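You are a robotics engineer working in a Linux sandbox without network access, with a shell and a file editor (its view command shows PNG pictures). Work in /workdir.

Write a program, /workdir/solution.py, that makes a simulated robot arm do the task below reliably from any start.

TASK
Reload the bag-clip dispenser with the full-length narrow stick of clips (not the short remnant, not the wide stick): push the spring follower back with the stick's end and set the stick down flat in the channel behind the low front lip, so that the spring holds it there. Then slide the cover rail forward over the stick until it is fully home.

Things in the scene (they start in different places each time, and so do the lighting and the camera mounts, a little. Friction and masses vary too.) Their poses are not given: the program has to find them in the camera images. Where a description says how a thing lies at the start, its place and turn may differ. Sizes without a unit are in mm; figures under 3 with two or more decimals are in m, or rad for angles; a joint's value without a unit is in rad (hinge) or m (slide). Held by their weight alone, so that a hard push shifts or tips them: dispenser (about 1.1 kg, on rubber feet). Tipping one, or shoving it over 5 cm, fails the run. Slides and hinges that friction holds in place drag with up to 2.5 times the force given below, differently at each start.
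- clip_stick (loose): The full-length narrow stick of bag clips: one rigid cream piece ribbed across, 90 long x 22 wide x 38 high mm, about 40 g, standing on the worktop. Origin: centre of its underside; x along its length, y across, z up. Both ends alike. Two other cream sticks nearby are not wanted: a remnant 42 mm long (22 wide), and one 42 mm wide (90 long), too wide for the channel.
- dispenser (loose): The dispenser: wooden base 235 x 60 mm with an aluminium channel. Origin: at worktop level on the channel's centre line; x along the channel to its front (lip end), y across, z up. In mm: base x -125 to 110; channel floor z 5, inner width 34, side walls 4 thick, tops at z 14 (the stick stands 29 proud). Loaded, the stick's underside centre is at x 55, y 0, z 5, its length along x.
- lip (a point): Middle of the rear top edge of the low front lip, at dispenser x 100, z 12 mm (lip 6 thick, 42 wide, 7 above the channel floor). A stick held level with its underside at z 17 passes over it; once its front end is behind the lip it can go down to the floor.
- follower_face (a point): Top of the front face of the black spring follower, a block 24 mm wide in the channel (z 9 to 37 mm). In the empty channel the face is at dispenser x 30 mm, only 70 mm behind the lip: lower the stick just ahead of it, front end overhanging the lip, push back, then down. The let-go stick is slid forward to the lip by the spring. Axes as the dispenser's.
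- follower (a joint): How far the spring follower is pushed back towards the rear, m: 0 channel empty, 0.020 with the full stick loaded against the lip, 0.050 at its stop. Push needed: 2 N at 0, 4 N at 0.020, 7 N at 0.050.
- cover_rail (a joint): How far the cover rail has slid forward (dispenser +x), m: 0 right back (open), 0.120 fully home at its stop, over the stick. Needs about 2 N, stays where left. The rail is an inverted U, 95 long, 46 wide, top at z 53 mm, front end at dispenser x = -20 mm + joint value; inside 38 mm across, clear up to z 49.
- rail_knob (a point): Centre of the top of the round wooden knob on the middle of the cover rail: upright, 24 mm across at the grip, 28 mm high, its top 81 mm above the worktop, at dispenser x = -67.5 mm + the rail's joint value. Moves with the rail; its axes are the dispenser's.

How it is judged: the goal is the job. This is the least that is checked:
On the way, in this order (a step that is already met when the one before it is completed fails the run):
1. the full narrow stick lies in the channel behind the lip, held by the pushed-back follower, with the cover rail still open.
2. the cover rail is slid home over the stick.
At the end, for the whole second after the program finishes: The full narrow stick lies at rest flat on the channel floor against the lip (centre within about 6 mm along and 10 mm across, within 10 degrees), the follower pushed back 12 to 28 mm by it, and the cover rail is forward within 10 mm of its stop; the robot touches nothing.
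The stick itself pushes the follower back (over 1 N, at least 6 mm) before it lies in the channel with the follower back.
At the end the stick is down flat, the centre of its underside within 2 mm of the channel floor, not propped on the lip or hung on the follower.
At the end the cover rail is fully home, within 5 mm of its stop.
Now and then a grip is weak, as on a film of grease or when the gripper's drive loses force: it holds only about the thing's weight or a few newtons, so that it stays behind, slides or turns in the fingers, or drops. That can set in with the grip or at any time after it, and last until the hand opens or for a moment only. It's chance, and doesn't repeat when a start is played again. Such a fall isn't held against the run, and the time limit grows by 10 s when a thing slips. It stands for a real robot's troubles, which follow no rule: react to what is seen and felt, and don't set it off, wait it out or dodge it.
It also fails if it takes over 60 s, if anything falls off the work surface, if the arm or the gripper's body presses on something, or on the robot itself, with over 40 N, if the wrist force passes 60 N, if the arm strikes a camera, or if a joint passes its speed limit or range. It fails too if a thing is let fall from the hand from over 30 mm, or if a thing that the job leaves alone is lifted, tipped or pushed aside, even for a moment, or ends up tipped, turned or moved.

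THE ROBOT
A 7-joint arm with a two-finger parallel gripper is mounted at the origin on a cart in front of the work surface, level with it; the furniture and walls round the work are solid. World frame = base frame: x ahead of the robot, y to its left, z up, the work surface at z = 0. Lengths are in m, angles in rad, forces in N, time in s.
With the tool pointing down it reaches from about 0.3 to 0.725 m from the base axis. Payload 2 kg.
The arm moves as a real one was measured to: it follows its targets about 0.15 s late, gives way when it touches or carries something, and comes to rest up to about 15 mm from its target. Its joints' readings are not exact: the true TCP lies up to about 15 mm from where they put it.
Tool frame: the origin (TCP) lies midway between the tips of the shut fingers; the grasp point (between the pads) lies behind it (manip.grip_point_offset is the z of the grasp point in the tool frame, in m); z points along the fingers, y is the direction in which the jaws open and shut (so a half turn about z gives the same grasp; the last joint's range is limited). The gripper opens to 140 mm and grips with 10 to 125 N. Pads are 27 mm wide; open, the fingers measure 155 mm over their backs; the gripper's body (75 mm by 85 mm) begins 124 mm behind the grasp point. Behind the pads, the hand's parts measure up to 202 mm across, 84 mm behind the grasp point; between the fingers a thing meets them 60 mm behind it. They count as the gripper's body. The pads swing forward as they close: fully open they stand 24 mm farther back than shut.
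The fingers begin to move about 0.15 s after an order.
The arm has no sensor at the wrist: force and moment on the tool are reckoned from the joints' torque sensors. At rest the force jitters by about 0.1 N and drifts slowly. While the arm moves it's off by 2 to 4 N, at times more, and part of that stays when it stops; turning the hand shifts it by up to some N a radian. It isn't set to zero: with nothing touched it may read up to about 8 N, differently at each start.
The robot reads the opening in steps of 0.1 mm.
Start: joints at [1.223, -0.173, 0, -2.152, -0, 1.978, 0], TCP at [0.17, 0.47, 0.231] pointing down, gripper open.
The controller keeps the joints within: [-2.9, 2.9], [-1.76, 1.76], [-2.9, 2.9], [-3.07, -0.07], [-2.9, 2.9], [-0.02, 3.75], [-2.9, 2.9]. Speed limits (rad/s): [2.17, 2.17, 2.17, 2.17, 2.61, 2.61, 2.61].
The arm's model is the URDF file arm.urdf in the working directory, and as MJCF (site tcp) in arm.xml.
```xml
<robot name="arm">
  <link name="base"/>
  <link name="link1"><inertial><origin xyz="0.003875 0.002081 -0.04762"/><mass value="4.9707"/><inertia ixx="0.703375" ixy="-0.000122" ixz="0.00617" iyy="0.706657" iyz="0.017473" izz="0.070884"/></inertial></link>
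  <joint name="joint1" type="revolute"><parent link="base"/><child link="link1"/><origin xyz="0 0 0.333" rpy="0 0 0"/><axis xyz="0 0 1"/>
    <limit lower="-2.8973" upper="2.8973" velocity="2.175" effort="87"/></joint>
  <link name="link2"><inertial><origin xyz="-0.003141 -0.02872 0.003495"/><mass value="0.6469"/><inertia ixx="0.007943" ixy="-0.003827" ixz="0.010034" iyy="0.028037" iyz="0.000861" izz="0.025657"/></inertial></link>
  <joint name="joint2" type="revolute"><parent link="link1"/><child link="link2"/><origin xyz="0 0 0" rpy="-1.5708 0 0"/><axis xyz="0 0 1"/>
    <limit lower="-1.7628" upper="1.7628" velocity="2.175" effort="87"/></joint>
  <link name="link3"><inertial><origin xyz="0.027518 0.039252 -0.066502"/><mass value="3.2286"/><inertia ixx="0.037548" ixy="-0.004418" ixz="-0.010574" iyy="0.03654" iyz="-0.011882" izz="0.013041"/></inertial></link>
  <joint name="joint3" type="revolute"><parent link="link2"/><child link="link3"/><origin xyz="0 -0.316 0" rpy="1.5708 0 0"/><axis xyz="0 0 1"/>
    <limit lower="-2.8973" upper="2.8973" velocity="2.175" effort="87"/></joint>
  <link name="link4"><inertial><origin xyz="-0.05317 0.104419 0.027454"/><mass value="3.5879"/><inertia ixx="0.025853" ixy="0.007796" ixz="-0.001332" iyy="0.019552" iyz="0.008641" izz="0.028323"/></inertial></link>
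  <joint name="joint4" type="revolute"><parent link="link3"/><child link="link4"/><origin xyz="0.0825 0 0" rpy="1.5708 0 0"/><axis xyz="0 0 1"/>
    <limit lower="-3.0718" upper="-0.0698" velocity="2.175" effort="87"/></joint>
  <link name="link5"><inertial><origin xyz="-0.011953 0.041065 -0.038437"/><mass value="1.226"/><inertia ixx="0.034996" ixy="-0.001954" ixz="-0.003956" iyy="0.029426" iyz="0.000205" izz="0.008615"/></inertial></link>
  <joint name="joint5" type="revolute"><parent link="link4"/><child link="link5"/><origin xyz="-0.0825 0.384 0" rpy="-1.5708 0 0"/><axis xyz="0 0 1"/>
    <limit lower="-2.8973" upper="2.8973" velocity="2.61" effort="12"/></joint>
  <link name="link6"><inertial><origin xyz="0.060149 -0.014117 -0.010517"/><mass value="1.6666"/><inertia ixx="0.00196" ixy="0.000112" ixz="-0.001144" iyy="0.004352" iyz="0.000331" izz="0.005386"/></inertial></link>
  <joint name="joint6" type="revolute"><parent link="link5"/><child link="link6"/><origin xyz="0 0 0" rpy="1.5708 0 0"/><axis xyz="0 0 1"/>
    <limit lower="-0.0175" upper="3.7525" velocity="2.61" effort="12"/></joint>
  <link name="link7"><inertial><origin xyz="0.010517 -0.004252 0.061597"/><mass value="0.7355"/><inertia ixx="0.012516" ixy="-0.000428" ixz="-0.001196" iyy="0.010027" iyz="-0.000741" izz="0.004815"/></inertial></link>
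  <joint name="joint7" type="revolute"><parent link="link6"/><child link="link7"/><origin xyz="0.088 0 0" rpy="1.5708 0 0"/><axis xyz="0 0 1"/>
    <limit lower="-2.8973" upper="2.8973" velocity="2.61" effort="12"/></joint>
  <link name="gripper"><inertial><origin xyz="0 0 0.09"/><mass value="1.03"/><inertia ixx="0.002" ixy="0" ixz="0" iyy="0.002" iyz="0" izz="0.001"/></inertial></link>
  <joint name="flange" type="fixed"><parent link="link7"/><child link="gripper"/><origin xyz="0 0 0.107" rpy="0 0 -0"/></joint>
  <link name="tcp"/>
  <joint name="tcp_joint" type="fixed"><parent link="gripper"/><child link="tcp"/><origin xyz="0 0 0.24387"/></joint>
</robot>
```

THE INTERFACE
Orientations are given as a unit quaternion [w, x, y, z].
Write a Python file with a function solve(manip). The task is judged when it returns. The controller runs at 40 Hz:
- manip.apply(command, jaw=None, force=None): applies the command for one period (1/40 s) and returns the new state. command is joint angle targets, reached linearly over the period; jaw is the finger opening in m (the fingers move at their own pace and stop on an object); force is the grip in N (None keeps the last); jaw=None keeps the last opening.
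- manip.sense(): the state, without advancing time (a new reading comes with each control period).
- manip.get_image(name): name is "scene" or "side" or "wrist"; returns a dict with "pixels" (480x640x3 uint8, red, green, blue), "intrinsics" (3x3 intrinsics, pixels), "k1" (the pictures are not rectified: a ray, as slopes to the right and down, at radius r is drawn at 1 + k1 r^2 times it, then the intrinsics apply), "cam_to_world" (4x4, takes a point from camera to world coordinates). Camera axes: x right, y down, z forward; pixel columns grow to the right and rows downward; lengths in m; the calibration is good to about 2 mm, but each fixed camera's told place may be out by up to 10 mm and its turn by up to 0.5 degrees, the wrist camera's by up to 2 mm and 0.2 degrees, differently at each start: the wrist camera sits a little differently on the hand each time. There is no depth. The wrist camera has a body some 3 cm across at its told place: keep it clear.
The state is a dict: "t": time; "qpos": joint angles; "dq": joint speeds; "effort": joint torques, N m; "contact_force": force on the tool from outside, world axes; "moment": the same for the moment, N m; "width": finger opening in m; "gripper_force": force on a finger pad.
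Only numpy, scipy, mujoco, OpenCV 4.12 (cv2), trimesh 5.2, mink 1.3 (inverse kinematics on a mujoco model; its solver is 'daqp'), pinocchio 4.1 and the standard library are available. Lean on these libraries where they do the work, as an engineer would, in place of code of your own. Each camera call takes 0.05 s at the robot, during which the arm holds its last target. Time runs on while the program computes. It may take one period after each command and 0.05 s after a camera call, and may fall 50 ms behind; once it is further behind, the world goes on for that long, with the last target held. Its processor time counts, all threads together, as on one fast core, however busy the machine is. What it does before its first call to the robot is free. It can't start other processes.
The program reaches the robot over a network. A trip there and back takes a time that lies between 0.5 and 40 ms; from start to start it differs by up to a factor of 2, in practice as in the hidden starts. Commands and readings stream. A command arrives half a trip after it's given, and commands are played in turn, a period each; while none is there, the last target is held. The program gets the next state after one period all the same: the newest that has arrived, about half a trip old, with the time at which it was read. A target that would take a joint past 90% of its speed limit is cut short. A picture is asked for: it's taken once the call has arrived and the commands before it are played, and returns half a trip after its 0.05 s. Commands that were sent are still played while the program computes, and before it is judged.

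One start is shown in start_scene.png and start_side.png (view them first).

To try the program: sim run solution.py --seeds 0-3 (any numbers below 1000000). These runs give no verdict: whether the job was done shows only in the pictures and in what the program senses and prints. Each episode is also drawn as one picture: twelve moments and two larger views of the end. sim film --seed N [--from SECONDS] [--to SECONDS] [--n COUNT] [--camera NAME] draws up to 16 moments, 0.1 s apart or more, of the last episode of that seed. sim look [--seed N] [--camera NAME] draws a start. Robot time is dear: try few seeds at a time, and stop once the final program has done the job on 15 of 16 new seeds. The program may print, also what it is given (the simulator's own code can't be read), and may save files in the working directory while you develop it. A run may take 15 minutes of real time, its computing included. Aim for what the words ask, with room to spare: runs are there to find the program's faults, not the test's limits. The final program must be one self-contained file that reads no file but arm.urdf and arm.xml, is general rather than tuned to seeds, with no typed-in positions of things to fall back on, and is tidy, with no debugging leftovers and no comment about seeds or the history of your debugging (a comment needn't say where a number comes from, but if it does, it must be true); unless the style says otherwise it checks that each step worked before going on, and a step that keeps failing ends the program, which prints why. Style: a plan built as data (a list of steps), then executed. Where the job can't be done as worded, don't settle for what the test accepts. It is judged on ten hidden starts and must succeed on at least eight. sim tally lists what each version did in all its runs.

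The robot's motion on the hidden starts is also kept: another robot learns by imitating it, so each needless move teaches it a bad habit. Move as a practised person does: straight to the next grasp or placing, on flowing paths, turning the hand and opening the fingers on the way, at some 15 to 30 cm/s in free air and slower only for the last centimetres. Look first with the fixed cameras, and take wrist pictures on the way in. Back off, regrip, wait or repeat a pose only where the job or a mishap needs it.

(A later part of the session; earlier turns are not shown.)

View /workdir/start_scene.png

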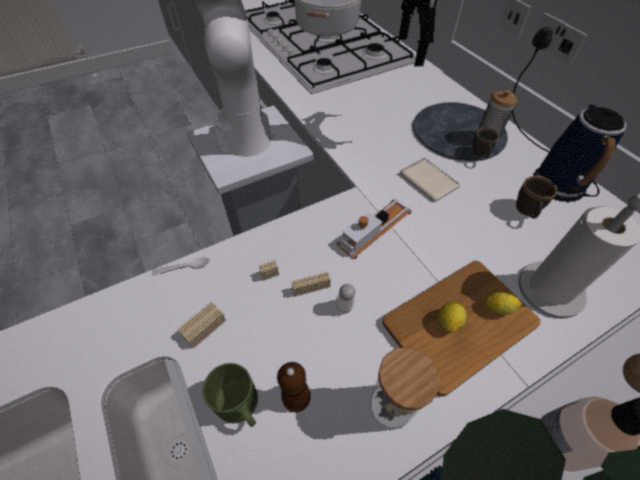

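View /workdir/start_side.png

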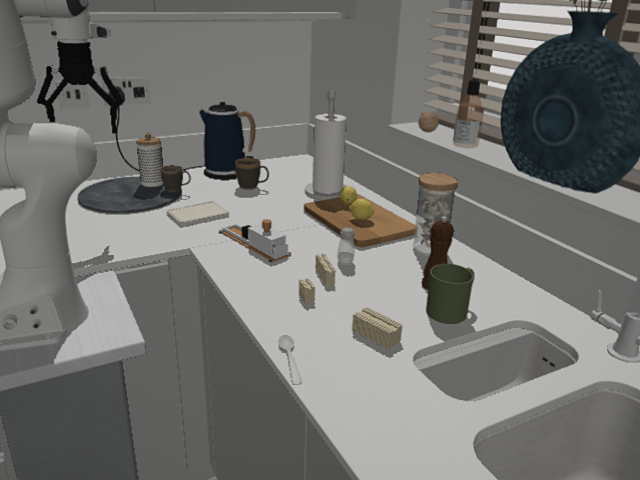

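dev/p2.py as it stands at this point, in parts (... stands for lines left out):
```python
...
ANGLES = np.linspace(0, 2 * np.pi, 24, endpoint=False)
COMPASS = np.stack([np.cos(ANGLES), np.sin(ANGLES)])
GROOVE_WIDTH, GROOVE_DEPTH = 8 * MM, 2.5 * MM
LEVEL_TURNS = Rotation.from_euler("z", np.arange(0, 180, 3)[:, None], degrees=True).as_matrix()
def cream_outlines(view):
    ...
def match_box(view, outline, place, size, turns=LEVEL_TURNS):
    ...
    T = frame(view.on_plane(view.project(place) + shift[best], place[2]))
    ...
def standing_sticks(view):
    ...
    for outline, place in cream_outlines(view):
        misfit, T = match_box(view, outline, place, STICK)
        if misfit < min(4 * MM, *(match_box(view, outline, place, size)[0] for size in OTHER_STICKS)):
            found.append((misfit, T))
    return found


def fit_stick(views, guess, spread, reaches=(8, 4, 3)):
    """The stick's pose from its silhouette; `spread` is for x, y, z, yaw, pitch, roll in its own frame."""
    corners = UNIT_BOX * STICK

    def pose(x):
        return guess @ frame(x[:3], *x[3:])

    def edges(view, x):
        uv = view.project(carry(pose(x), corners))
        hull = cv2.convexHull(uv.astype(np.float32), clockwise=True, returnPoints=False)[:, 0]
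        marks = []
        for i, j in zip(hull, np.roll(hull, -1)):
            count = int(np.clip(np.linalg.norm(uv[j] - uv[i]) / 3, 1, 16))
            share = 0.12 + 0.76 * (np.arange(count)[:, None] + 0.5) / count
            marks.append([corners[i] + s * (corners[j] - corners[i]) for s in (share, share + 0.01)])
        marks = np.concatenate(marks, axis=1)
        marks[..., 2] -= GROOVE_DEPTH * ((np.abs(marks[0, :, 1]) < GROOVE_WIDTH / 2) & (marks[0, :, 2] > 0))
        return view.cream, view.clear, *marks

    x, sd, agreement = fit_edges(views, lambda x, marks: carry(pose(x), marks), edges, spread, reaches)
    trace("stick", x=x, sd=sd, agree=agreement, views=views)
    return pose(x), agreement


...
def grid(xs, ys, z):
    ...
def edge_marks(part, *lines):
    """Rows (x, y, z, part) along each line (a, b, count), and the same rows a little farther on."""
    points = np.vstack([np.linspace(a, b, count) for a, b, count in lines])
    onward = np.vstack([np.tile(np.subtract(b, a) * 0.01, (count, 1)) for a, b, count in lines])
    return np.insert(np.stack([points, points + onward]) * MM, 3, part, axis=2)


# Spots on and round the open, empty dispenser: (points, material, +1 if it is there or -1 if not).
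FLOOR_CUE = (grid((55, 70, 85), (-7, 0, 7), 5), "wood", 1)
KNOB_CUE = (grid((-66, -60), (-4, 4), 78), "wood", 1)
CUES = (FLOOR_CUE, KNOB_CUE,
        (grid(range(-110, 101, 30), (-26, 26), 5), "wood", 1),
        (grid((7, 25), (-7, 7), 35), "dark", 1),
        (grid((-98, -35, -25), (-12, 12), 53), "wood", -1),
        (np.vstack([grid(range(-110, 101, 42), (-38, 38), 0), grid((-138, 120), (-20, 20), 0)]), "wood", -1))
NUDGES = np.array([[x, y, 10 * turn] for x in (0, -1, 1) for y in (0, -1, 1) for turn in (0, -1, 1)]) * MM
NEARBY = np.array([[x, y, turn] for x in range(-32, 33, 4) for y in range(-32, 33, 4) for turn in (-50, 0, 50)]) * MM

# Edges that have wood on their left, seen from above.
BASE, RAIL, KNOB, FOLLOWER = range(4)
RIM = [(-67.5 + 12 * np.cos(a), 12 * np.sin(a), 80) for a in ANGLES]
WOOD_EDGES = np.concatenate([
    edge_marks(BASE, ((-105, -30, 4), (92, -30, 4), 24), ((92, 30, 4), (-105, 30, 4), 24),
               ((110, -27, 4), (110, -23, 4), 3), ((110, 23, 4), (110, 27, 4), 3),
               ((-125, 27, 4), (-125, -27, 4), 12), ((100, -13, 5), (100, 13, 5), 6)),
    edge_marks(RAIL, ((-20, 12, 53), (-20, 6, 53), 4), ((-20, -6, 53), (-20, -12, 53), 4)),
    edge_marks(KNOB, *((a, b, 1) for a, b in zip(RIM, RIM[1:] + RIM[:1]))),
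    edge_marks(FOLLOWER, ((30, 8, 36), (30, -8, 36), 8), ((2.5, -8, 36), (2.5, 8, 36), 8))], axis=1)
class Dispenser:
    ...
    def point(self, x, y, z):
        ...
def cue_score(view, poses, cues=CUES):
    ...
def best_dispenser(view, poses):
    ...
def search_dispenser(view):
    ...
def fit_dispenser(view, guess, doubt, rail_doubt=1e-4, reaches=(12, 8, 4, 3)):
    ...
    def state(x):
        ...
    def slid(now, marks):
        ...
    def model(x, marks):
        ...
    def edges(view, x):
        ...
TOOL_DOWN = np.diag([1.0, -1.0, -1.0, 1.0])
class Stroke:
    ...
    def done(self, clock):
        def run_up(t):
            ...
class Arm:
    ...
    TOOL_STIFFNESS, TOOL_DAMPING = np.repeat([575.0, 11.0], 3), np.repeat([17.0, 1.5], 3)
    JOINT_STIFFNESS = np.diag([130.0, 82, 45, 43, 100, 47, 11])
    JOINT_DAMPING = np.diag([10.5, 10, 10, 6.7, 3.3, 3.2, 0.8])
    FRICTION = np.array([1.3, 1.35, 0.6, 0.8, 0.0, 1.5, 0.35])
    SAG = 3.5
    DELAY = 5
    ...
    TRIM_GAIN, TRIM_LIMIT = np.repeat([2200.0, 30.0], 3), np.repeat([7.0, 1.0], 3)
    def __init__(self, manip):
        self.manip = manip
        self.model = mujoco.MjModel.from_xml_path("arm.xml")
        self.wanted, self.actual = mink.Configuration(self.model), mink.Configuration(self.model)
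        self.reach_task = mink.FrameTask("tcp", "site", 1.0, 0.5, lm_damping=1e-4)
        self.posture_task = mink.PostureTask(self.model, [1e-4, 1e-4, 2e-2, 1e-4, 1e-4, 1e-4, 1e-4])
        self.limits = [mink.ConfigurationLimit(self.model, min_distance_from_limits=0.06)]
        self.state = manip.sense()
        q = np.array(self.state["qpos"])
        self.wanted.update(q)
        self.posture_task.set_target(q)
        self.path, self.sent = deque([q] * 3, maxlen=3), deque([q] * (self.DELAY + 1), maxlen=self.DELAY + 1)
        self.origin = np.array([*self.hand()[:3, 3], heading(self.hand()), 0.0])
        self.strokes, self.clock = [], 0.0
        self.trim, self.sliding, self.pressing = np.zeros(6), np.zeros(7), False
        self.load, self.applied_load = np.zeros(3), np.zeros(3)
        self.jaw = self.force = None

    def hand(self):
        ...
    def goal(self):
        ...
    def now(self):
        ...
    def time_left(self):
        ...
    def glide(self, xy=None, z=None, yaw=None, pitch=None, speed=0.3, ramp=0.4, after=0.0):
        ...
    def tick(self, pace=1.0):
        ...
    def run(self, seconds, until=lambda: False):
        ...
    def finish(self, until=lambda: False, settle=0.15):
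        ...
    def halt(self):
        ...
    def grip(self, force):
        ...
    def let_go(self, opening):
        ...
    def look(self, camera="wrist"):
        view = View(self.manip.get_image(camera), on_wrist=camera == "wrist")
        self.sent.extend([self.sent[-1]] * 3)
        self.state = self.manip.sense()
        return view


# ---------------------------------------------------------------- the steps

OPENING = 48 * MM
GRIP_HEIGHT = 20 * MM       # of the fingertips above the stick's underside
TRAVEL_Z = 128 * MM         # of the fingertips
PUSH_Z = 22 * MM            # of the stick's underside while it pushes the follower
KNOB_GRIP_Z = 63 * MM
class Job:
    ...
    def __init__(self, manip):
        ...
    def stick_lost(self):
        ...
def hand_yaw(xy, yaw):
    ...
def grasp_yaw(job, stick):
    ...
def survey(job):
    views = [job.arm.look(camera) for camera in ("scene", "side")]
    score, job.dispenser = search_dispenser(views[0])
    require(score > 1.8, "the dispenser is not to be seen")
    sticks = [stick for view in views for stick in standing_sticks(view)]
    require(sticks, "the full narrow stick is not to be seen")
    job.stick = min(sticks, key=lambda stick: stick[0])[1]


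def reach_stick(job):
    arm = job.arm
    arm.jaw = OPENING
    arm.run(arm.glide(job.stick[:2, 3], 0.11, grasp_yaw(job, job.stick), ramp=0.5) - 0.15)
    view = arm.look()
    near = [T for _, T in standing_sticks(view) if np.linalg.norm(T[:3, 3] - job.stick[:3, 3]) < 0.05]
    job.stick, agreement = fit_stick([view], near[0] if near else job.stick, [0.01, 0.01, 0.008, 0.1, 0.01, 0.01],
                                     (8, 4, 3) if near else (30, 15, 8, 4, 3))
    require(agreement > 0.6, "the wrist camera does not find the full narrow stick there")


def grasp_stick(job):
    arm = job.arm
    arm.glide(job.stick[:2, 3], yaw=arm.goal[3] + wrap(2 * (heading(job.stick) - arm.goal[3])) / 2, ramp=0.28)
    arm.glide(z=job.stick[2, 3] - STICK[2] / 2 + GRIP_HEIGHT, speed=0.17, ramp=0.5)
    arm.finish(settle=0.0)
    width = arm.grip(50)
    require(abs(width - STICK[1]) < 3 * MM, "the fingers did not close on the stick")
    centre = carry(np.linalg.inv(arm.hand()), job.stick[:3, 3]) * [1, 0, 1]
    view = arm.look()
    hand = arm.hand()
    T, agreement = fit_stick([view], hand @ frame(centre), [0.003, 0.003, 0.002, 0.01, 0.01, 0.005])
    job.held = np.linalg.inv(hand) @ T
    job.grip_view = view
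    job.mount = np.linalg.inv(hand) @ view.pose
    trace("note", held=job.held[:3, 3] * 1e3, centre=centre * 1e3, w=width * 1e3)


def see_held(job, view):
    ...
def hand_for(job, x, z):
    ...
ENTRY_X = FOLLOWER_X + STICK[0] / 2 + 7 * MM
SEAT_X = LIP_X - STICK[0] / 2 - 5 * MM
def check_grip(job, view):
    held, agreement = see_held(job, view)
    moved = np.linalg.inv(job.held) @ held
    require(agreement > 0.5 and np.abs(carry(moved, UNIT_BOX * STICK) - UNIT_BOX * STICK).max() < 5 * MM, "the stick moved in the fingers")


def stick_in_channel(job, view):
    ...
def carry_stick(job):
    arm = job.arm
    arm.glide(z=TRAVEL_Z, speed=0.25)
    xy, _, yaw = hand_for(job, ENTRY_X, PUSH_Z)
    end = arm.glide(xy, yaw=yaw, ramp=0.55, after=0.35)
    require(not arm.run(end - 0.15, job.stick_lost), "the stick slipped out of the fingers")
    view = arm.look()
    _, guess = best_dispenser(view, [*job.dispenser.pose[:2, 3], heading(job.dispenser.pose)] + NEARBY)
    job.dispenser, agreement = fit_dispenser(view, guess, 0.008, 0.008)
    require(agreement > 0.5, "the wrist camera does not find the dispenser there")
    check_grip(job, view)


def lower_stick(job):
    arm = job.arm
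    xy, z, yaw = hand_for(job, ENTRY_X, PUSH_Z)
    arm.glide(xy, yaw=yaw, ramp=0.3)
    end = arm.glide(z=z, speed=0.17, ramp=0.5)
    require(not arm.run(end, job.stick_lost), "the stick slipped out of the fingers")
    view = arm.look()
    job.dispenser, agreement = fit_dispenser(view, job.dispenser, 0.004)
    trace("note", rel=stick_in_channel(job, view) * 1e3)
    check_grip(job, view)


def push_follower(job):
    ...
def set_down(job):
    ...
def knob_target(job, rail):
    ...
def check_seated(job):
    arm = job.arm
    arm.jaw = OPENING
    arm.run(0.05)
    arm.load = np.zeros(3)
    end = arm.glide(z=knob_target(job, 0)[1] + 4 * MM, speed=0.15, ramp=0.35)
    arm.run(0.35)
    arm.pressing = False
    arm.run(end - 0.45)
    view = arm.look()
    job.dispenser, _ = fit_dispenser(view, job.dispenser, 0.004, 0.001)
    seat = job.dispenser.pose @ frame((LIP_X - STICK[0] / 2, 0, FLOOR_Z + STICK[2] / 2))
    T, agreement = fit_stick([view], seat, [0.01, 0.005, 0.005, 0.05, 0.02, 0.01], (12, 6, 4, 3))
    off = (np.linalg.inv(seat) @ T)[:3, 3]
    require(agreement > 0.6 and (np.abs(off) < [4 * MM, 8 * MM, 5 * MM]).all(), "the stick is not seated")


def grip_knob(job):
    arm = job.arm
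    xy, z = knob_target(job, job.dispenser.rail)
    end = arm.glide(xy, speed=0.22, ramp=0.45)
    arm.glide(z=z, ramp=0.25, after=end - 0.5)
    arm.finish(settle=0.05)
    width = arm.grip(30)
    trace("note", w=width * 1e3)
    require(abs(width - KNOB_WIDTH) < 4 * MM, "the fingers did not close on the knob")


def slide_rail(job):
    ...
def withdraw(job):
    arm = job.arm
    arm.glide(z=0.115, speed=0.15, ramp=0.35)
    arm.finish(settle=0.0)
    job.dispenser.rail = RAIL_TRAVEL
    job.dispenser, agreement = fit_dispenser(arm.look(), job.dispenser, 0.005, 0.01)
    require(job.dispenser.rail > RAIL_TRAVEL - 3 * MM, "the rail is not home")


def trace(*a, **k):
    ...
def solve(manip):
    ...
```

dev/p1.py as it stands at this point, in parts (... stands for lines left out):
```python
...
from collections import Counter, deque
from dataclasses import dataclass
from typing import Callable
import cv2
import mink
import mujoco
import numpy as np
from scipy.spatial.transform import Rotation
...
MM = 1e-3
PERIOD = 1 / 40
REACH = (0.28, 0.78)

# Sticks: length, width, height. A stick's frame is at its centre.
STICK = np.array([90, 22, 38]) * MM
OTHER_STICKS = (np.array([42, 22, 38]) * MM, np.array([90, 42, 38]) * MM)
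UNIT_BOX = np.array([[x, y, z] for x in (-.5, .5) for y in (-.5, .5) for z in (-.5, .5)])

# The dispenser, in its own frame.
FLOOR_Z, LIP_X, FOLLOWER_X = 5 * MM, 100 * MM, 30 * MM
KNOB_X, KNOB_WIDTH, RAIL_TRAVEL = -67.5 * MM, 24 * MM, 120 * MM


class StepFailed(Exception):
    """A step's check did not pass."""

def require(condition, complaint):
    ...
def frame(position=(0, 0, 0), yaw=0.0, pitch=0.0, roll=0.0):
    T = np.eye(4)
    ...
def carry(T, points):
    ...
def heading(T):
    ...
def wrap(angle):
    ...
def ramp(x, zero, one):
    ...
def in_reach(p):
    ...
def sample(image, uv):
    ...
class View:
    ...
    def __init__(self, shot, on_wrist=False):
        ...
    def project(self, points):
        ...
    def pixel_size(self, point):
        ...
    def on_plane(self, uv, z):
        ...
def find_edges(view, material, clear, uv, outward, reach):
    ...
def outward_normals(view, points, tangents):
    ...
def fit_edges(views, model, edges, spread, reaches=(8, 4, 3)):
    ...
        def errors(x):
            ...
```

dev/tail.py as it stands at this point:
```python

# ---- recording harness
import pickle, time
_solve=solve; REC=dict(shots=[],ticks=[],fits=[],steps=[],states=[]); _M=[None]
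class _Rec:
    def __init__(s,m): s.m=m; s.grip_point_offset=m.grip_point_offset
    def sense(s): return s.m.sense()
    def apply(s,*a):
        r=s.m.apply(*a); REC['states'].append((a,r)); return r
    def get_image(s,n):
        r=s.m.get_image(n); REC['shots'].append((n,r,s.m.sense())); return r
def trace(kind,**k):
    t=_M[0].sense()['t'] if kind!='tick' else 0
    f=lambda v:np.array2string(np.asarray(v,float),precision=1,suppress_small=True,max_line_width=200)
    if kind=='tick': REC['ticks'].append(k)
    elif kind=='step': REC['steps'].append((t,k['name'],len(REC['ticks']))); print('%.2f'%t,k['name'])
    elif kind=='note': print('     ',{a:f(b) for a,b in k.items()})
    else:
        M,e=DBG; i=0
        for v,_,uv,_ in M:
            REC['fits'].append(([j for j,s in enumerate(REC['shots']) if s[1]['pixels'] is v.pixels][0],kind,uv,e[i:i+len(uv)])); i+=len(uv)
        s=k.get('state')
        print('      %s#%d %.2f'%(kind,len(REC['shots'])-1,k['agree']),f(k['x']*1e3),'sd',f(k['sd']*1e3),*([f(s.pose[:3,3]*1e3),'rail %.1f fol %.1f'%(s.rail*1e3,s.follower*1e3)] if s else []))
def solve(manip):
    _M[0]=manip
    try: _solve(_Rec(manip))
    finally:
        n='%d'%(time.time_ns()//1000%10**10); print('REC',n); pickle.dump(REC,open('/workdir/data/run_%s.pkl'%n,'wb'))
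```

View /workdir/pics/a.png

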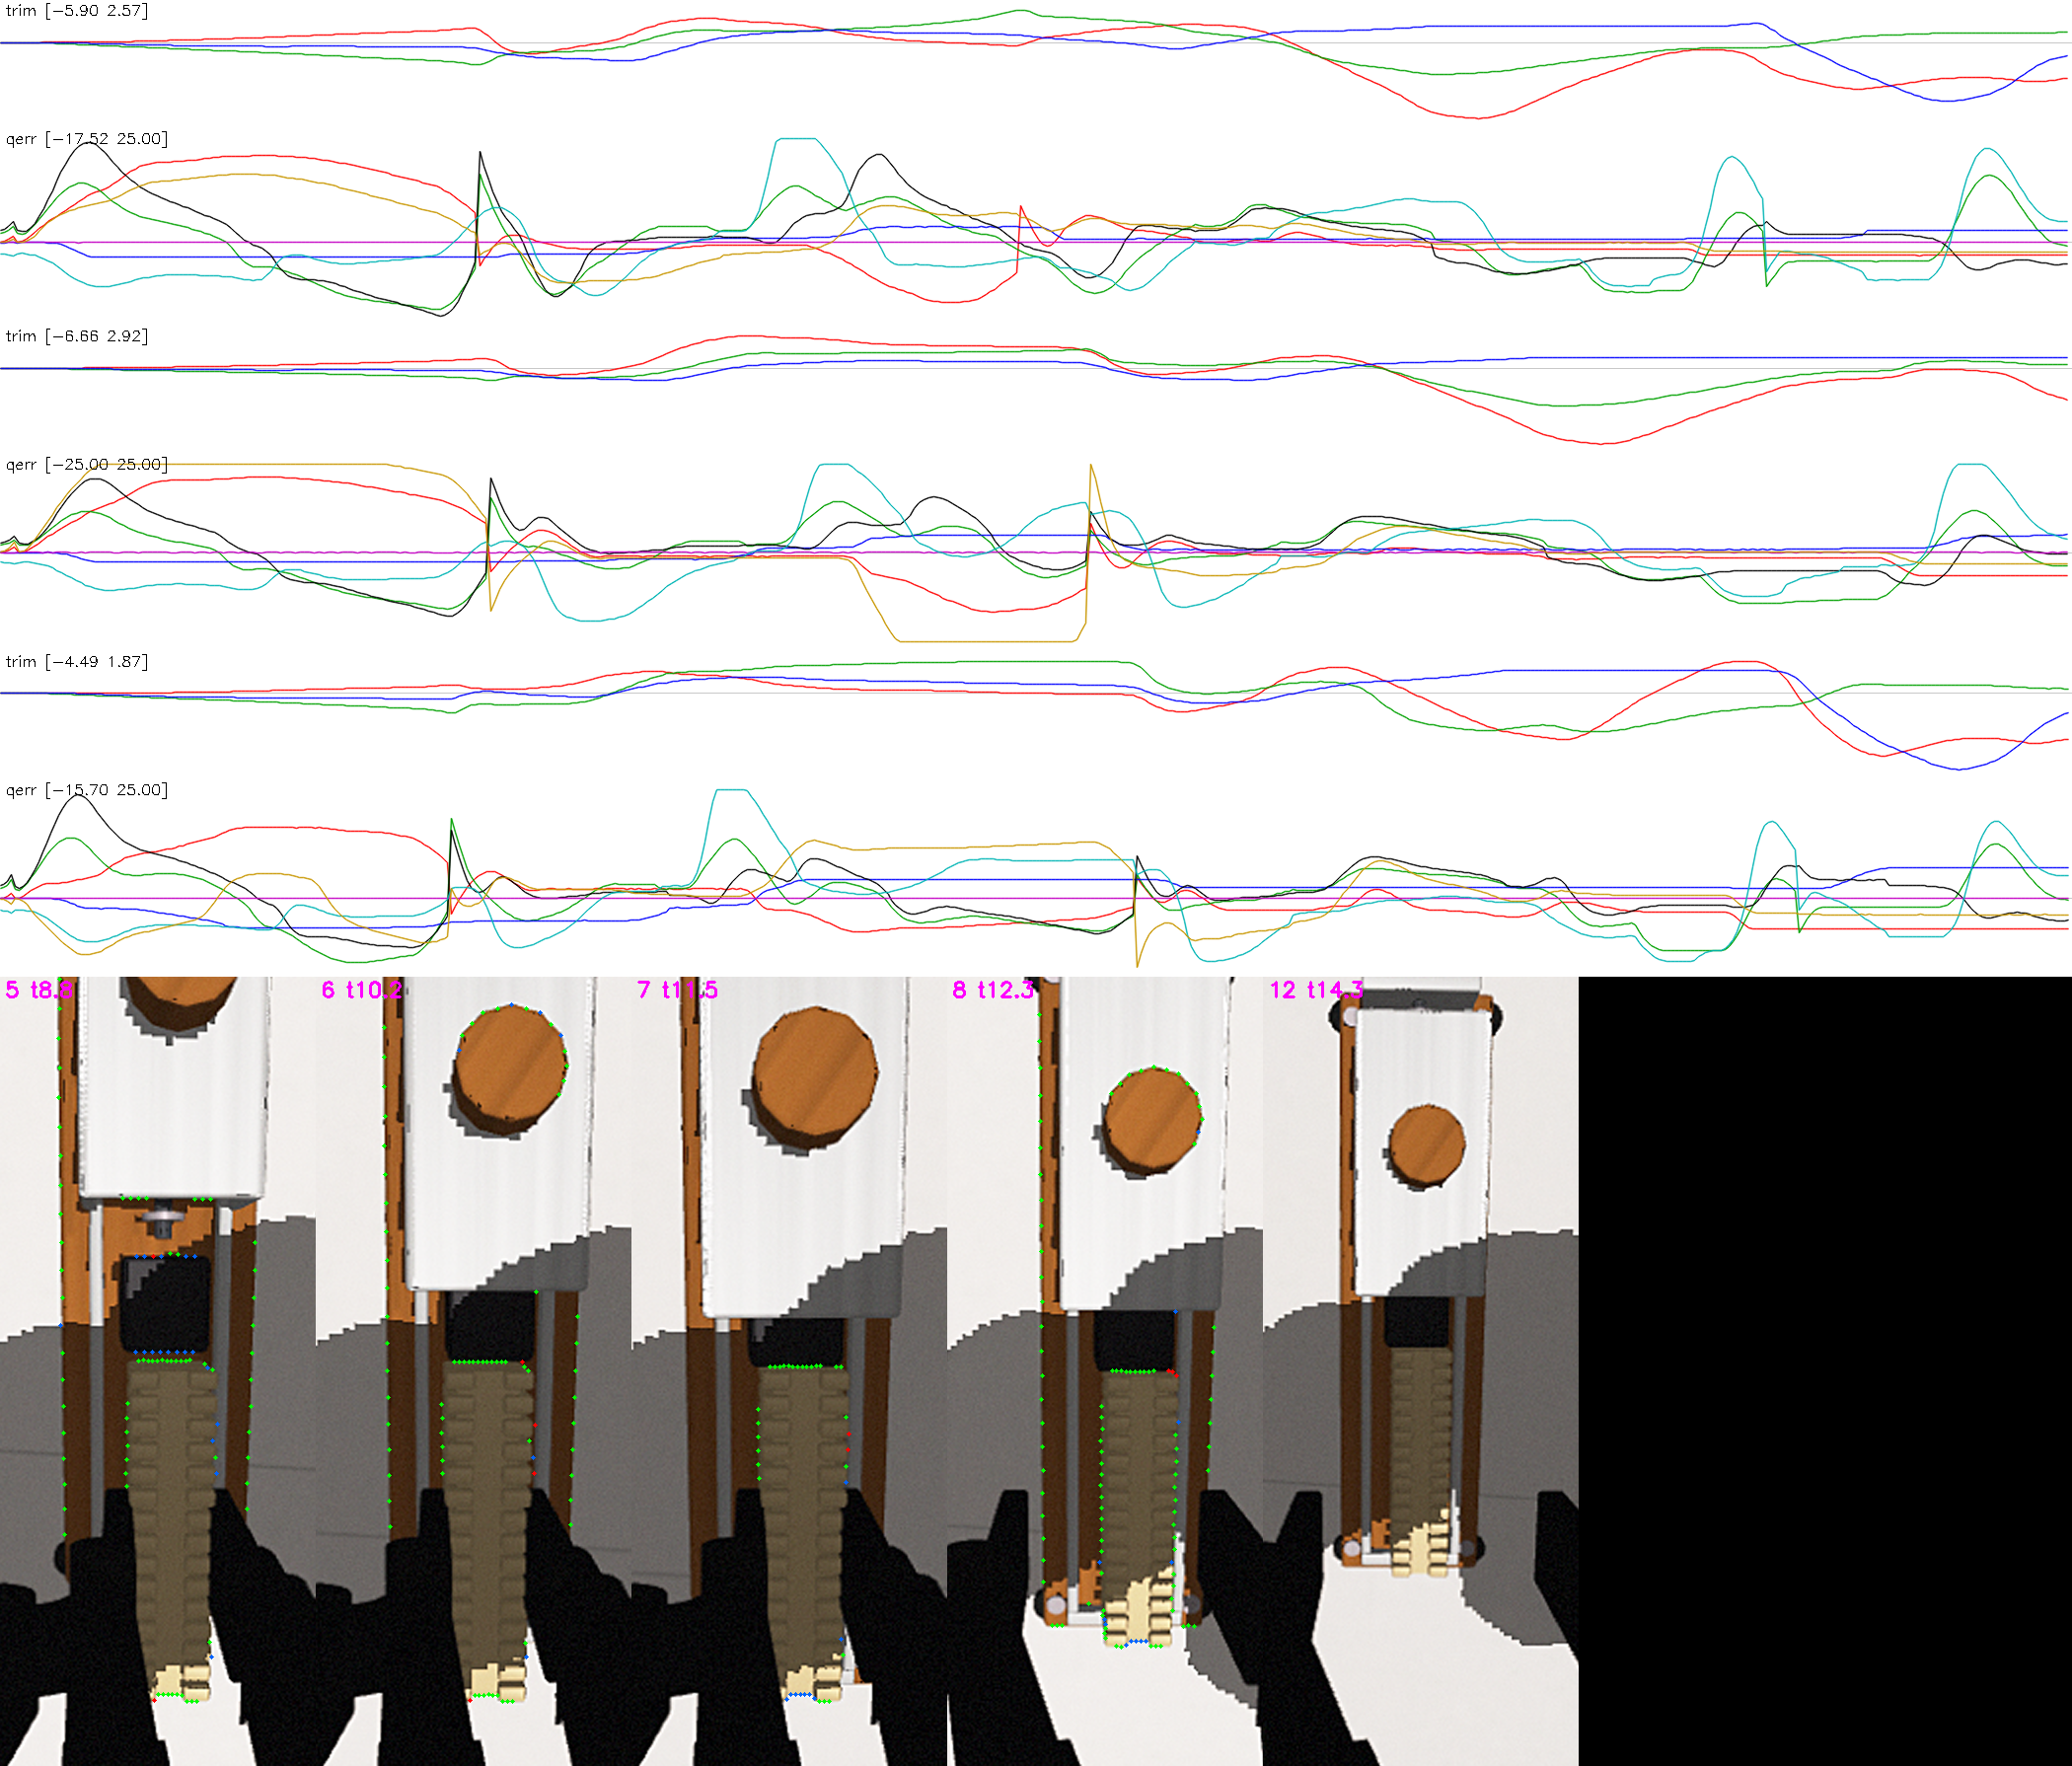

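```bash
cd /workdir/dev; python - <<'E'
s=open('p2.py').read()
s=s.replace('''def fit_stick(views, guess, spread, reaches=(8, 4, 3)):
    """The stick's pose from its silhouette; `spread` is for x, y, z, yaw, pitch, roll in its own frame."""
    corners = UNIT_BOX * STICK
''','''def fit_stick(views, guess, spread, reaches=(12, 6, 4, 3), covered=0.0):
    """The stick's pose from its silhouette, and the share of the silhouette that agrees.

    `spread` is for x, y, z, yaw, pitch and roll in the stick's frame; `covered` is the height up to
    which the follower hides its rear end.
    """
    corners = UNIT_BOX * STICK
    corners[(corners[:, 0] < 0) & (corners[:, 2] < 0), 2] += np.clip(covered, 0, 0.9 * STICK[2])
''')
s=s.replace("(marks[0, :, 2] > 0))","(marks[0, :, 2] > 0.49 * STICK[2]))")
s=s.replace("((-105, -30, 4), (92, -30, 4), 24), ((92, 30, 4), (-105, 30, 4), 24)","((-105, -30, 5), (92, -30, 5), 24), ((92, 30, 5), (-105, 30, 5), 24)").replace("((110, -27, 4), (110, -23, 4), 3), ((110, 23, 4), (110, 27, 4), 3)","((110, -27, 5), (110, -23, 5), 3), ((110, 23, 5), (110, 27, 5), 3)").replace("((-125, 27, 4), (-125, -27, 4), 12)","((-125, 27, 5), (-125, -27, 5), 12)")
s=s.replace("((30, 8, 36), (30, -8, 36), 8), ((2.5, -8, 36), (2.5, 8, 36), 8)","((30, 8, 36), (30, -8, 36), 8), ((2, -8, 36), (2, 8, 36), 8)")
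open('p2.py','w').write(s[:s.index('# ---------------------------------------------------------------- the steps')])
s=open('p1.py').read()
s=s.replace("FLOOR_Z, LIP_X, FOLLOWER_X = 5 * MM, 100 * MM, 30 * MM","FLOOR_Z, LIP_X, FOLLOWER_X, FOLLOWER_TOP = 5 * MM, 100 * MM, 30 * MM, 37 * MM")
open('p1.py','w').write(s)
E
cat > p3.py <<'E'
# ---------------------------------------------------------------- the steps

OPENING = 48 * MM
GRIP_HEIGHT = 19 * MM                                # fingertips above the stick's underside
HOVER_Z, TRAVEL_Z = 110 * MM, 128 * MM               # fingertips above the worktop
ENTRY_X = FOLLOWER_X + STICK[0] / 2 + 7 * MM         # the stick's middle, in the dispenser's frame
PUSHED_X = LIP_X - STICK[0] / 2 - 4 * MM
LOADED_X = LIP_X - STICK[0] / 2
ENTRY_Z, PUSHED_Z = 25 * MM, 17 * MM                 # the stick's underside
KNOB_GRIP_Z = 63 * MM


class Job:
    """The arm, and what is known about the things."""

    def __init__(self, manip):
        self.arm = Arm(manip)
        self.dispenser = None
        self.stick = None           # its pose where it rests
        self.held = None            # its pose in the hand, as the wrist camera sees it
        self.other_sticks = []
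        self.loaded = False

    def stick_lost(self):
        return self.arm.state["width"] < STICK[1] - 6 * MM

    def run_holding(self, seconds):
        require(not self.arm.run(seconds, self.stick_lost), "the stick slipped out of the fingers")

    def hand_for(self, x, z):
        """Hand (xy, z, yaw, pitch) that holds the stick level, the middle of its underside at (x, 0, z)."""
        yaw, pitch = heading(self.dispenser.pose), -slope(self.held)
        position = self.dispenser.point(x, 0, z + STICK[2] / 2) - carry(frame(yaw=yaw, pitch=pitch), self.held[:3, 3])
        return position[:2], position[2], reachable_yaw(position, yaw), pitch

    def held_in_dispenser(self, hand):
        """Where the middle of the held stick's underside is, in the dispenser's frame."""
        return carry(np.linalg.inv(self.dispenser.pose) @ hand @ self.held, np.array([0, 0, -STICK[2] / 2]))

    def check_grip(self, view, covered=0.0):
        T, agreement = fit_stick([view], view.hand @ self.held, [0.01, 0.001, 0.005, 0.005, 0.06, 0.005],
                                 covered=covered)
        moved = np.linalg.inv(view.hand @ self.held) @ T
        require(agreement > 0.5 and abs(moved[0, 3]) < 2.5 * MM and abs(moved[2, 3]) < 4 * MM
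                and abs(slope(moved)) < 0.08, "the stick moved in the fingers")

    def knob_grip(self, rail):
        """Hand (xy, z) at the knob. The held stick showed how far the camera's centre line is off the fingers'."""
        position = self.dispenser.point(KNOB_X + rail, -self.held[1, 3], KNOB_GRIP_Z)
        return position[:2], position[2]


def reachable_yaw(xy, yaw):
    bearing = np.arctan2(xy[1], xy[0])
    return bearing + wrap(yaw - bearing)


def grasp_yaw(job, stick):
    """Of the two ways round to take the stick, the reachable one that needs the least turning."""
    xy, dispenser = stick[:2, 3], job.dispenser.pose
    bearing, loading = np.arctan2(xy[1], xy[0]), reachable_yaw(dispenser[:2, 3], heading(dispenser))
    options = [reachable_yaw(xy, heading(stick) + turn) for turn in (0, np.pi)]
    return min((yaw for yaw in options if abs(yaw - bearing) < 2.6),
               key=lambda yaw: abs(yaw - job.arm.goal[3]) + abs(yaw - loading))


def facing(T, yaw):
    """The same stick, with its x turned to the end that lies toward this heading."""
    return T if np.cos(heading(T) - yaw) > 0 else T @ frame(yaw=np.pi)


def survey(job):
    views = [job.arm.look(camera) for camera in ("scene", "side")]
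    score, job.dispenser = search_dispenser(views[0])
    require(score > 1.8, "the dispenser is not to be seen")
    sticks = [stick for view in views for stick in standing_sticks(view)]
    require(sticks, "the full narrow stick is not to be seen")
    job.stick = min(sticks, key=lambda stick: stick[0])[1]


def reach_stick(job):
    arm = job.arm
    arm.jaw = OPENING
    arm.run(arm.glide(job.stick[:2, 3], HOVER_Z, grasp_yaw(job, job.stick), ramp=0.5) - 0.15)
    view = arm.look()
    near = [T for _, T in standing_sticks(view) if np.linalg.norm(T[:3, 3] - job.stick[:3, 3]) < 0.05]
    job.stick, agreement = fit_stick([view], near[0] if near else job.stick, [0.01, 0.01, 0.008, 0.1, 0.01, 0.01],
                                     (8, 4, 3) if near else (30, 15, 8, 4, 3))
    require(agreement > 0.6, "the wrist camera does not find the full narrow stick there")


def grasp_stick(job):
    arm = job.arm
    stick = facing(job.stick, arm.goal[3])
    tips = carry(stick, np.array([0, 0, GRIP_HEIGHT - STICK[2] / 2]))
    arm.jaw = OPENING
    arm.glide(tips[:2], yaw=arm.goal[3] + wrap(heading(stick) - arm.goal[3]), ramp=0.28)
    arm.glide(z=tips[2], speed=0.17, ramp=0.5)
    arm.finish(settle=0.0)
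    require(abs(arm.grip(50) - STICK[1]) < 4 * MM, "the fingers did not close on the stick")
    view = arm.look()
    centre = carry(np.linalg.inv(view.hand), stick[:3, 3]) * [1, 0, 1]
    T, agreement = fit_stick([view], view.hand @ frame(centre), [0.004, 0.003, 0.002, 0.01, 0.005, 0.005])
    require(agreement > 0.5, "the stick does not sit in the fingers as meant")
    job.held = np.linalg.inv(view.hand) @ T
    trace("note", held=job.held[:3, 3] * 1e3, centre=centre * 1e3)


def carry_stick(job):
    arm = job.arm
    arm.glide(z=TRAVEL_Z, speed=0.25)
    xy, _, yaw, pitch = job.hand_for(ENTRY_X, ENTRY_Z)
    job.run_holding(arm.glide(xy, None, yaw, pitch, ramp=0.55, after=0.35) - 0.15)
    view = arm.look()
    _, guess = best_dispenser(view, [*job.dispenser.pose[:2, 3], heading(job.dispenser.pose)] + NEARBY)
    seen, agreement = fit_dispenser(view, guess, 0.008, 0.008)
    require(agreement > 0.5, "the wrist camera does not find the dispenser there")
    job.dispenser = seen


def lower_stick(job):
    arm = job.arm
    xy, z, yaw, pitch = job.hand_for(ENTRY_X, ENTRY_Z)
    arm.glide(xy, None, yaw, pitch, ramp=0.3)
    job.run_holding(arm.glide(z=z, speed=0.17, ramp=0.5))
    view = arm.look()
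    job.dispenser, _ = fit_dispenser(view, job.dispenser, 0.004)
    trace("note", rel=job.held_in_dispenser(view.hand) * 1e3)
    job.check_grip(view)


def push_follower(job):
    """Push ever more slowly, and slanting down: the follower is damped and the dispenser slides easily."""
    arm = job.arm
    xy, z, yaw, pitch = job.hand_for(PUSHED_X, PUSHED_Z)
    arm.glide(arm.goal[:2] + 0.45 * (xy - arm.goal[:2]), ramp=0.4)
    end = arm.glide(xy, z, yaw, pitch, speed=0.016, ramp=0.4)
    job.run_holding(0.3)
    arm.load = -3.0 * job.dispenser.pose[:3, 0]
    job.run_holding(end - 0.3)
    job.dispenser.follower = FOLLOWER_X + STICK[0] / 2 - PUSHED_X
    for _ in range(4):
        view = arm.look()
        job.dispenser, _ = fit_dispenser(view, job.dispenser, 0.004)
        x, y, z = job.held_in_dispenser(view.hand)
        trace("note", rel=job.held_in_dispenser(view.hand) * 1e3)
        job.check_grip(view, FOLLOWER_TOP - z)
        if x < LOADED_X - 1.5 * MM:
            return
        job.run_holding(arm.glide(job.hand_for(PUSHED_X, PUSHED_Z)[0], speed=0.008, ramp=0.25) + 0.1)
    raise StepFailed("the dispenser slides away before the follower is back")


def set_down(job):
    arm = job.arm
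    xy, floor, _, _ = job.hand_for(PUSHED_X, FLOOR_Z)
    arm.pressing = True
    before = arm.state["contact_force"][2]
    arm.glide(xy, ramp=0.2)
    job.run_holding(arm.glide(z=floor - 8 * MM, speed=0.035, ramp=0.3) + 0.05)
    view = arm.look()
    trace("note", above=(view.hand[2, 3] - floor) * 1e3, dF=arm.state["contact_force"][2] - before, rel=job.held_in_dispenser(view.hand) * 1e3)
    job.check_grip(view, FOLLOWER_TOP - FLOOR_Z)
    require(view.hand[2, 3] < floor + 2.5 * MM, "the stick stopped above the channel's floor")


def release_stick(job):
    arm = job.arm
    arm.jaw = OPENING
    arm.run(0.05)
    arm.load = np.zeros(3)
    end = arm.glide(z=job.knob_grip(0)[1] + 4 * MM, speed=0.15, ramp=0.35)
    arm.run(0.35)
    arm.pressing = False
    arm.run(end - 0.45)
    view = arm.look()
    job.dispenser, _ = fit_dispenser(view, job.dispenser, 0.004, 0.001)
    seat = job.dispenser.pose @ frame((LOADED_X, 0, FLOOR_Z + STICK[2] / 2))
    T, agreement = fit_stick([view], seat, [0.01, 0.005, 0.005, 0.05, 0.02, 0.01], covered=FOLLOWER_TOP - FLOOR_Z)
    off = (np.linalg.inv(seat) @ T)[:3, 3]
    require(agreement > 0.6 and (np.abs(off) < [4 * MM, 8 * MM, 5 * MM]).all(), "the stick is not seated")


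def grip_knob(job):
    arm = job.arm
    xy, z = job.knob_grip(job.dispenser.rail)
    end = arm.glide(xy, speed=0.22, ramp=0.45)
    arm.glide(z=z, ramp=0.25, after=end - 0.5)
    arm.finish(settle=0.05)
    require(abs(arm.grip(30) - KNOB_WIDTH) < 4 * MM, "the fingers did not close on the knob")


def slide_rail(job):
    arm = job.arm
    arm.load = 2.5 * job.dispenser.pose[:3, 0]
    arm.glide(*job.knob_grip(RAIL_TRAVEL + 1 * MM), speed=0.09, ramp=0.5)
    arm.finish(lambda: arm.state["width"] < KNOB_WIDTH - 6 * MM, settle=0.2)
    arm.halt()
    arm.load = np.zeros(3)
    arm.let_go(OPENING)


def withdraw(job):
    arm = job.arm
    arm.glide(z=0.115, speed=0.15, ramp=0.35)
    arm.finish(settle=0.0)
    job.dispenser.rail = RAIL_TRAVEL
    job.dispenser, agreement = fit_dispenser(arm.look(), job.dispenser, 0.005, 0.01)
    require(job.dispenser.rail > RAIL_TRAVEL - 3 * MM, "the rail is not home")


def trace(*a, **k):
    pass


def solve(manip):
    job = Job(manip)
    for step in (survey, reach_stick, grasp_stick, carry_stick, lower_stick, push_follower, set_down, release_stick, grip_knob, slide_rail, withdraw):
        trace("step", name=step.__name__)
        try:
            step(job)
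        except StepFailed as e:
            print("failed", step.__name__, e)
            job.arm.halt(); job.arm.run(0.2)
            job.arm.look()
            job.arm.let_go(0.08); job.arm.load=np.zeros(3); job.arm.glide(z=0.13); job.arm.finish()
            for c in ("wrist", "scene", "side"): job.arm.look(c)
            return
    print("done")
E
python - <<'E'
s=open('p1.py').read()
s=s.replace('def wrap(','def slope(T):\n    """Pitch: positive when the x axis points downhill."""\n    return -np.arcsin(T[2, 0])\n\n\ndef wrap(')
open('p1.py','w').write(s)
s=open('p2.py').read()
s=s.replace('''        self.state = self.manip.sense()
        return view''','''        self.state = self.manip.sense()
        if camera == "wrist":
            view.hand = view.pose @ self.camera_to_hand
        return view''').replace('''        self.jaw = self.force = None
''','''        self.jaw = self.force = None
        self.camera_to_hand = np.linalg.inv(manip.get_image("wrist")["cam_to_world"]) @ self.hand()
''')
open('p2.py','w').write(s)
s=open('tail.py').read()
s=s.replace('''        r=s.m.apply(*a);''','''        if FAULTS:
            step,when,dur,jaw=FAULTS[0]; hit=[x for x in REC['steps'] if x[1]==step]
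            if hit:
                dt=s.m.sense()['t']-hit[0][0]-when
                if dt>dur or (dt>0 and a[1]>0.03): FAULTS.pop(0)
                elif dt>0: a=(a[0],jaw,a[2])
        r=s.m.apply(*a);''')
open('tail.py','w').write(s)
s=open('show.py').read().replace("i<2 or","i<3 or")
open('show.py','w').write(s)
E
cat > go.sh <<'E'
#!/bin/bash
cd /workdir; cat dev/p1.py dev/p2.py dev/p3.py dev/tail.py > dev/trial.py; echo "FAULTS=[$2]" >> dev/trial.py
sim run dev/trial.py --seeds $1 > dev/last.log; echo "== $1 $2" >> dev/all.log; cat dev/last.log >> dev/all.log
awk '/^seed [0-9]+:/{s=$2;sub(":","",s)} /REC/{system("mv data/run_"$2".pkl data/s"s".pkl")}' dev/last.log
E
./go.sh 3,5,6,7; grep -v 'drawn' last.log
```

```text
seed 3: ran (14.41 s)
  peaks (forces smoothed over 0.04 s; joint_speed as a share of its limit): {'wrist_N': 14.03, 'joint_speed': 0.41}
  printed:
    0.07 survey
    0.23 reach_stick
          stick#3 1.00 [ 0.4 -0.1  0.1  4.2 -0.2  0.5] sd [0.6 0.3 1.8 9.4 9.9 9.7]
    3.21 grasp_stick
          stick#4 0.97 [-1.3 -0.2  1.1 -1.   0.1 -0.7] sd [0.3 0.3 0.8 7.4 4.9 4.7]
          {'held': '[-2.4 -0.2  1.6]', 'centre': '[-1.1  0.   0.4]'}
    4.69 carry_stick
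          disp#5 0.89 [ 2.5  2.8  4.8 11.7  0.8 -9.8  5.7] sd [0.4 0.2 1.6 4.1 4.8 5.7 0.7] [578.7 121.9   4.8] rail 9.7 fol 0.0
    7.77 lower_stick
          disp#6 0.86 [ 3.   0.4 -0.   6.2  0.4  0.7  0. ] sd [ 0.3  0.2  1.2  3.4  4.9 10.   0.1] [578.2 124.8   4.8] rail 9.7 fol 0.0
          {'rel': '[78.6  1.  24.2]'}
          stick#6 0.97 [  0.5  -0.   -3.9   0.3 -36.2  -0.6] sd [ 0.6  0.3  1.1  4.6 29.9  4.7]
    8.85 push_follower
          disp#7 0.86 [-0.1  0.2  0.9 -0.8  0.1 -5.7 -0. ] sd [0.5 0.2 1.2 3.7 4.9 4.6 0.1] [578.  124.7   5.7] rail 9.7 fol 24.0
          {'rel': '[51.1  0.5 15.6]'}
          stick#7 1.00 [-0.9 -0.2 -0.9  0.9  9.9 -0.1] sd [ 0.5  0.3  1.6  4.6 45.   4.9]
    10.41 set_down
          {'above': '3.8', 'dF': '13.1', 'rel': '[50.4  2.1  8.8]'}
          stick#8 0.97 [-1.6 -0.2 -0.2  0.4 -6.8  0.3] sd [ 0.8  0.3  2.1  4.6 39.2  5. ]
    failed set_down the stick stopped above the channel's floor
    REC 4677900408
seed 5: ran (17.13 s, 0.05 s of it while the program computed)
  peaks (forces smoothed over 0.04 s; joint_speed as a share of its limit): {'wrist_N': 9.43, 'joint_speed': 0.36}
  printed:
    0.07 survey
    0.23 reach_stick
          stick#3 0.93 [ -1.8  24.7  -0.9 -24.4  -0.6   5.2] sd [0.6 0.3 3.7 9.3 9.9 8.4]
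    3.21 grasp_stick
          stick#4 0.97 [ 0.9  0.6  2.3 -0.8  0.3  0.7] sd [0.3 0.3 0.8 7.5 5.  4.8]
          {'held': '[0.7 0.6 2.2]', 'centre': '[-0.2  0.  -0. ]'}
    4.69 carry_stick
          disp#5 0.88 [  0.5   2.    2.1  12.7   1.1 -12.   -5.1] sd [0.4 0.2 1.7 3.9 4.9 5.9 0.7] [561.4 188.    2.1] rail -1.1 fol 0.0
    6.94 lower_stick
          disp#6 0.93 [ 3.   1.2 -0.1  5.8  0.4  0.4  0. ] sd [ 0.3  0.2  1.1  3.5  4.9 10.   0.1] [560.8 191.2   1.9] rail -1.1 fol 0.0
          {'rel': '[78.4 -0.4 24.8]'}
          stick#6 0.94 [ 0.  -0.1  0.3 -0.6 -5.3  0.4] sd [ 0.5  0.3  0.8  4.5 31.2  4.8]
    8.03 push_follower
          disp#7 0.84 [-0.8  0.2  0.9 -0.2  0.1 -9.  -0. ] sd [0.4 0.2 0.9 3.3 4.7 4.5 0.1] [560.5 190.4   2.8] rail -1.1 fol 24.0
          {'rel': '[52.  -0.5 15.4]'}
          stick#7 0.94 [ -1.   -0.5   2.1   0.3 -15.7   0.3] sd [ 0.5  0.3  1.6  4.6 48.1  4.9]
    9.61 set_down
          {'above': '-1.6', 'dF': '4.8', 'rel': '[49.5  2.8  3.5]'}
          stick#8 0.88 [-0.9 -0.4  1.8 -0.1 -2.9  0.1] sd [ 1.   0.4  2.3  4.6 39.4  5. ]
    10.58 release_stick
          disp#9 0.98 [-0.7 -0.3 -0.2 -0.4  1.4 -0.5  0.6] sd [0.5 0.2 1.  3.7 4.7 4.8 0.7] [560.7 189.7   2.7] rail -0.5 fol 24.0
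          stick#9 0.95 [-0.3  1.7  0.9 18.8  3.8 -0.2] sd [ 0.6  0.2  1.5  7.5 18.7  8.8]
    11.32 grip_knob
    12.72 slide_rail
    14.99 withdraw
          disp#10 0.38 [ 0.4 -1.2 -0.7  2.6  0.4  1.5  1.5] sd [ 4.5  0.5  2.4 12.1  4.9  7.   4.5] [561.9 189.8   2. ] rail 121.5 fol 24.0
    done
    REC 4680232711
seed 6: ran (16.52 s)
  peaks (forces smoothed over 0.04 s; joint_speed as a share of its limit): {'wrist_N': 10.06, 'joint_speed': 0.39}
  printed:
    0.07 survey
    0.25 reach_stick
          stick#3 1.00 [-0.7 -0.4  1.7 12.5  1.1  3.8] sd [0.4 0.2 1.8 8.2 9.8 7.6]
    2.97 grasp_stick
          stick#4 0.97 [ 3.2  0.7  1.1 -2.3  0.4  1. ] sd [0.3 0.3 0.8 7.1 5.  4.8]
          {'held': '[3.6 0.7 1.7]', 'centre': '[0.5 0.  0.5]'}
    4.46 carry_stick
          disp#5 0.89 [ -3.4   1.4   3.2  21.8   0.9 -11.3   1.5] sd [0.4 0.2 1.7 3.9 4.8 5.9 0.7] [481.4 145.4   3.2] rail 5.5 fol 0.0
    6.41 lower_stick
          disp#6 0.82 [3.  1.  0.1 7.3 0.3 0.7 0. ] sd [ 0.3  0.2  1.2  3.5  4.9 10.   0.1] [480.7 148.5   3.4] rail 5.5 fol 0.0
          {'rel': '[79.3 -0.4 23.3]'}
          stick#6 1.00 [-0.2 -0.1  0.7 -0.3  9.  -0.6] sd [ 0.5  0.2  0.9  4.3 37.7  4.7]
    7.51 push_follower
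          disp#7 0.84 [-0.5  0.3  0.8 -0.9  0.1 -7.4 -0. ] sd [0.5 0.2 1.3 3.5 5.  4.6 0.1] [480.4 148.    4.2] rail 5.5 fol 24.0
          {'rel': '[51.4 -0.1 15. ]'}
          stick#7 0.94 [-1.4 -0.3  2.7  0.   1.4 -0. ] sd [ 0.6  0.3  1.9  4.6 47.3  4.9]
    9.07 set_down
          {'above': '-2.', 'dF': '6.9', 'rel': '[50.1  1.6  3. ]'}
          stick#8 0.94 [-1.  -0.2  2.1  0.7 -1.   0. ] sd [ 1.1  0.4  2.6  4.7 42.   5. ]
    10.07 release_stick
          disp#9 0.86 [-0.7 -0.3 -0.7 -0.9  0.3 -0.8  0.1] sd [0.6 0.2 1.1 3.2 4.7 4.8 0.8] [480.6 147.3   3.5] rail 5.5 fol 24.0
          stick#9 0.94 [-0.3 -0.1  0.7 15.3  6.  -3.2] sd [ 0.6  0.2  1.5  7.3 18.7  8.9]
    10.81 grip_knob
    12.18 slide_rail
    14.41 withdraw
          disp#10 0.41 [ 0.9 -2.  -0.3  5.5 -0.2  0.9  3.6] sd [ 4.5  0.4  2.3 10.6  4.9  7.   4.5] [482.7 148.    3.3] rail 123.6 fol 24.0
    done
    REC 4681792678
seed 7: ran (18.97 s)
  peaks (forces smoothed over 0.04 s; joint_speed as a share of its limit): {'wrist_N': 9.08, 'joint_speed': 0.38}
  printed:
    0.07 survey
    0.25 reach_stick
          stick#3 1.00 [ -1.1   2.3   0.2 -77.8  -0.2   0.5] sd [ 0.6  0.3  2.2 10.   9.9  9.7]
    3.27 grasp_stick
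          stick#4 0.95 [ 0.7 -0.5  1.5 -0.9  0.2 -0.1] sd [0.3 0.3 0.8 7.2 5.  4.7]
          {'held': '[-0.  -0.5  2.7]', 'centre': '[-0.8  0.   1.2]'}
    4.76 carry_stick
          disp#5 0.96 [  2.4   2.6   3.    7.4   0.9 -10.8   2.1] sd [0.3 0.2 1.5 3.4 4.7 5.7 0.6] [601.8  95.3   3. ] rail 6.1 fol 0.0
    7.11 lower_stick
          disp#6 0.93 [2.7 1.1 0.8 6.2 0.1 0.6 0. ] sd [ 0.3  0.2  1.3  3.5  4.9 10.   0.1] [601.4  98.1   3.8] rail 6.1 fol 0.0
          {'rel': '[78.8  0.  23. ]'}
          stick#6 0.97 [-0.3 -0.   0.5 -0.1 -9.6 -0.5] sd [ 0.5  0.2  0.9  4.5 29.4  4.7]
    8.21 push_follower
          disp#7 0.86 [-0.7  0.3  1.1 -0.9  0.1 -7.2 -0. ] sd [0.5 0.2 1.2 3.4 4.9 4.6 0.1] [601.   97.5   4.8] rail 6.1 fol 24.0
          {'rel': '[51.5 -0.4 14.8]'}
          stick#7 0.94 [-1.4 -0.2  2.8 -0.2  5.3 -0.1] sd [ 0.6  0.3  1.7  4.6 46.   4.9]
    9.78 set_down
          {'above': '-1.9', 'dF': '5.3', 'rel': '[49.5  2.8  3.1]'}
          stick#8 0.94 [-1.2 -0.3  2.2  0.4 -6.   0. ] sd [ 0.9  0.3  2.1  4.6 37.9  5. ]
    10.77 release_stick
          disp#9 0.87 [-2.1 -0.  -1.  -0.4  1.2 -2.3  0.4] sd [0.6 0.2 1.1 3.1 4.7 4.7 0.8] [600.5  95.5   3.8] rail 6.5 fol 24.0
          stick#9 1.00 [-0.3  1.3  0.7 12.1  6.1 -2. ] sd [ 0.5  0.2  1.5  7.3 18.8  8.7]
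    11.51 grip_knob
    12.91 slide_rail
    15.11 withdraw
          disp#10 0.76 [ 7.5 -0.3 -0.9 -1.9 -0.3  0.9 -4.3] sd [0.7 0.2 1.7 4.  5.  6.2 1.3] [602.5 102.8   2.9] rail 115.7 fol 24.0
    failed withdraw the rail is not home
    REC 4688597881
4 run
```

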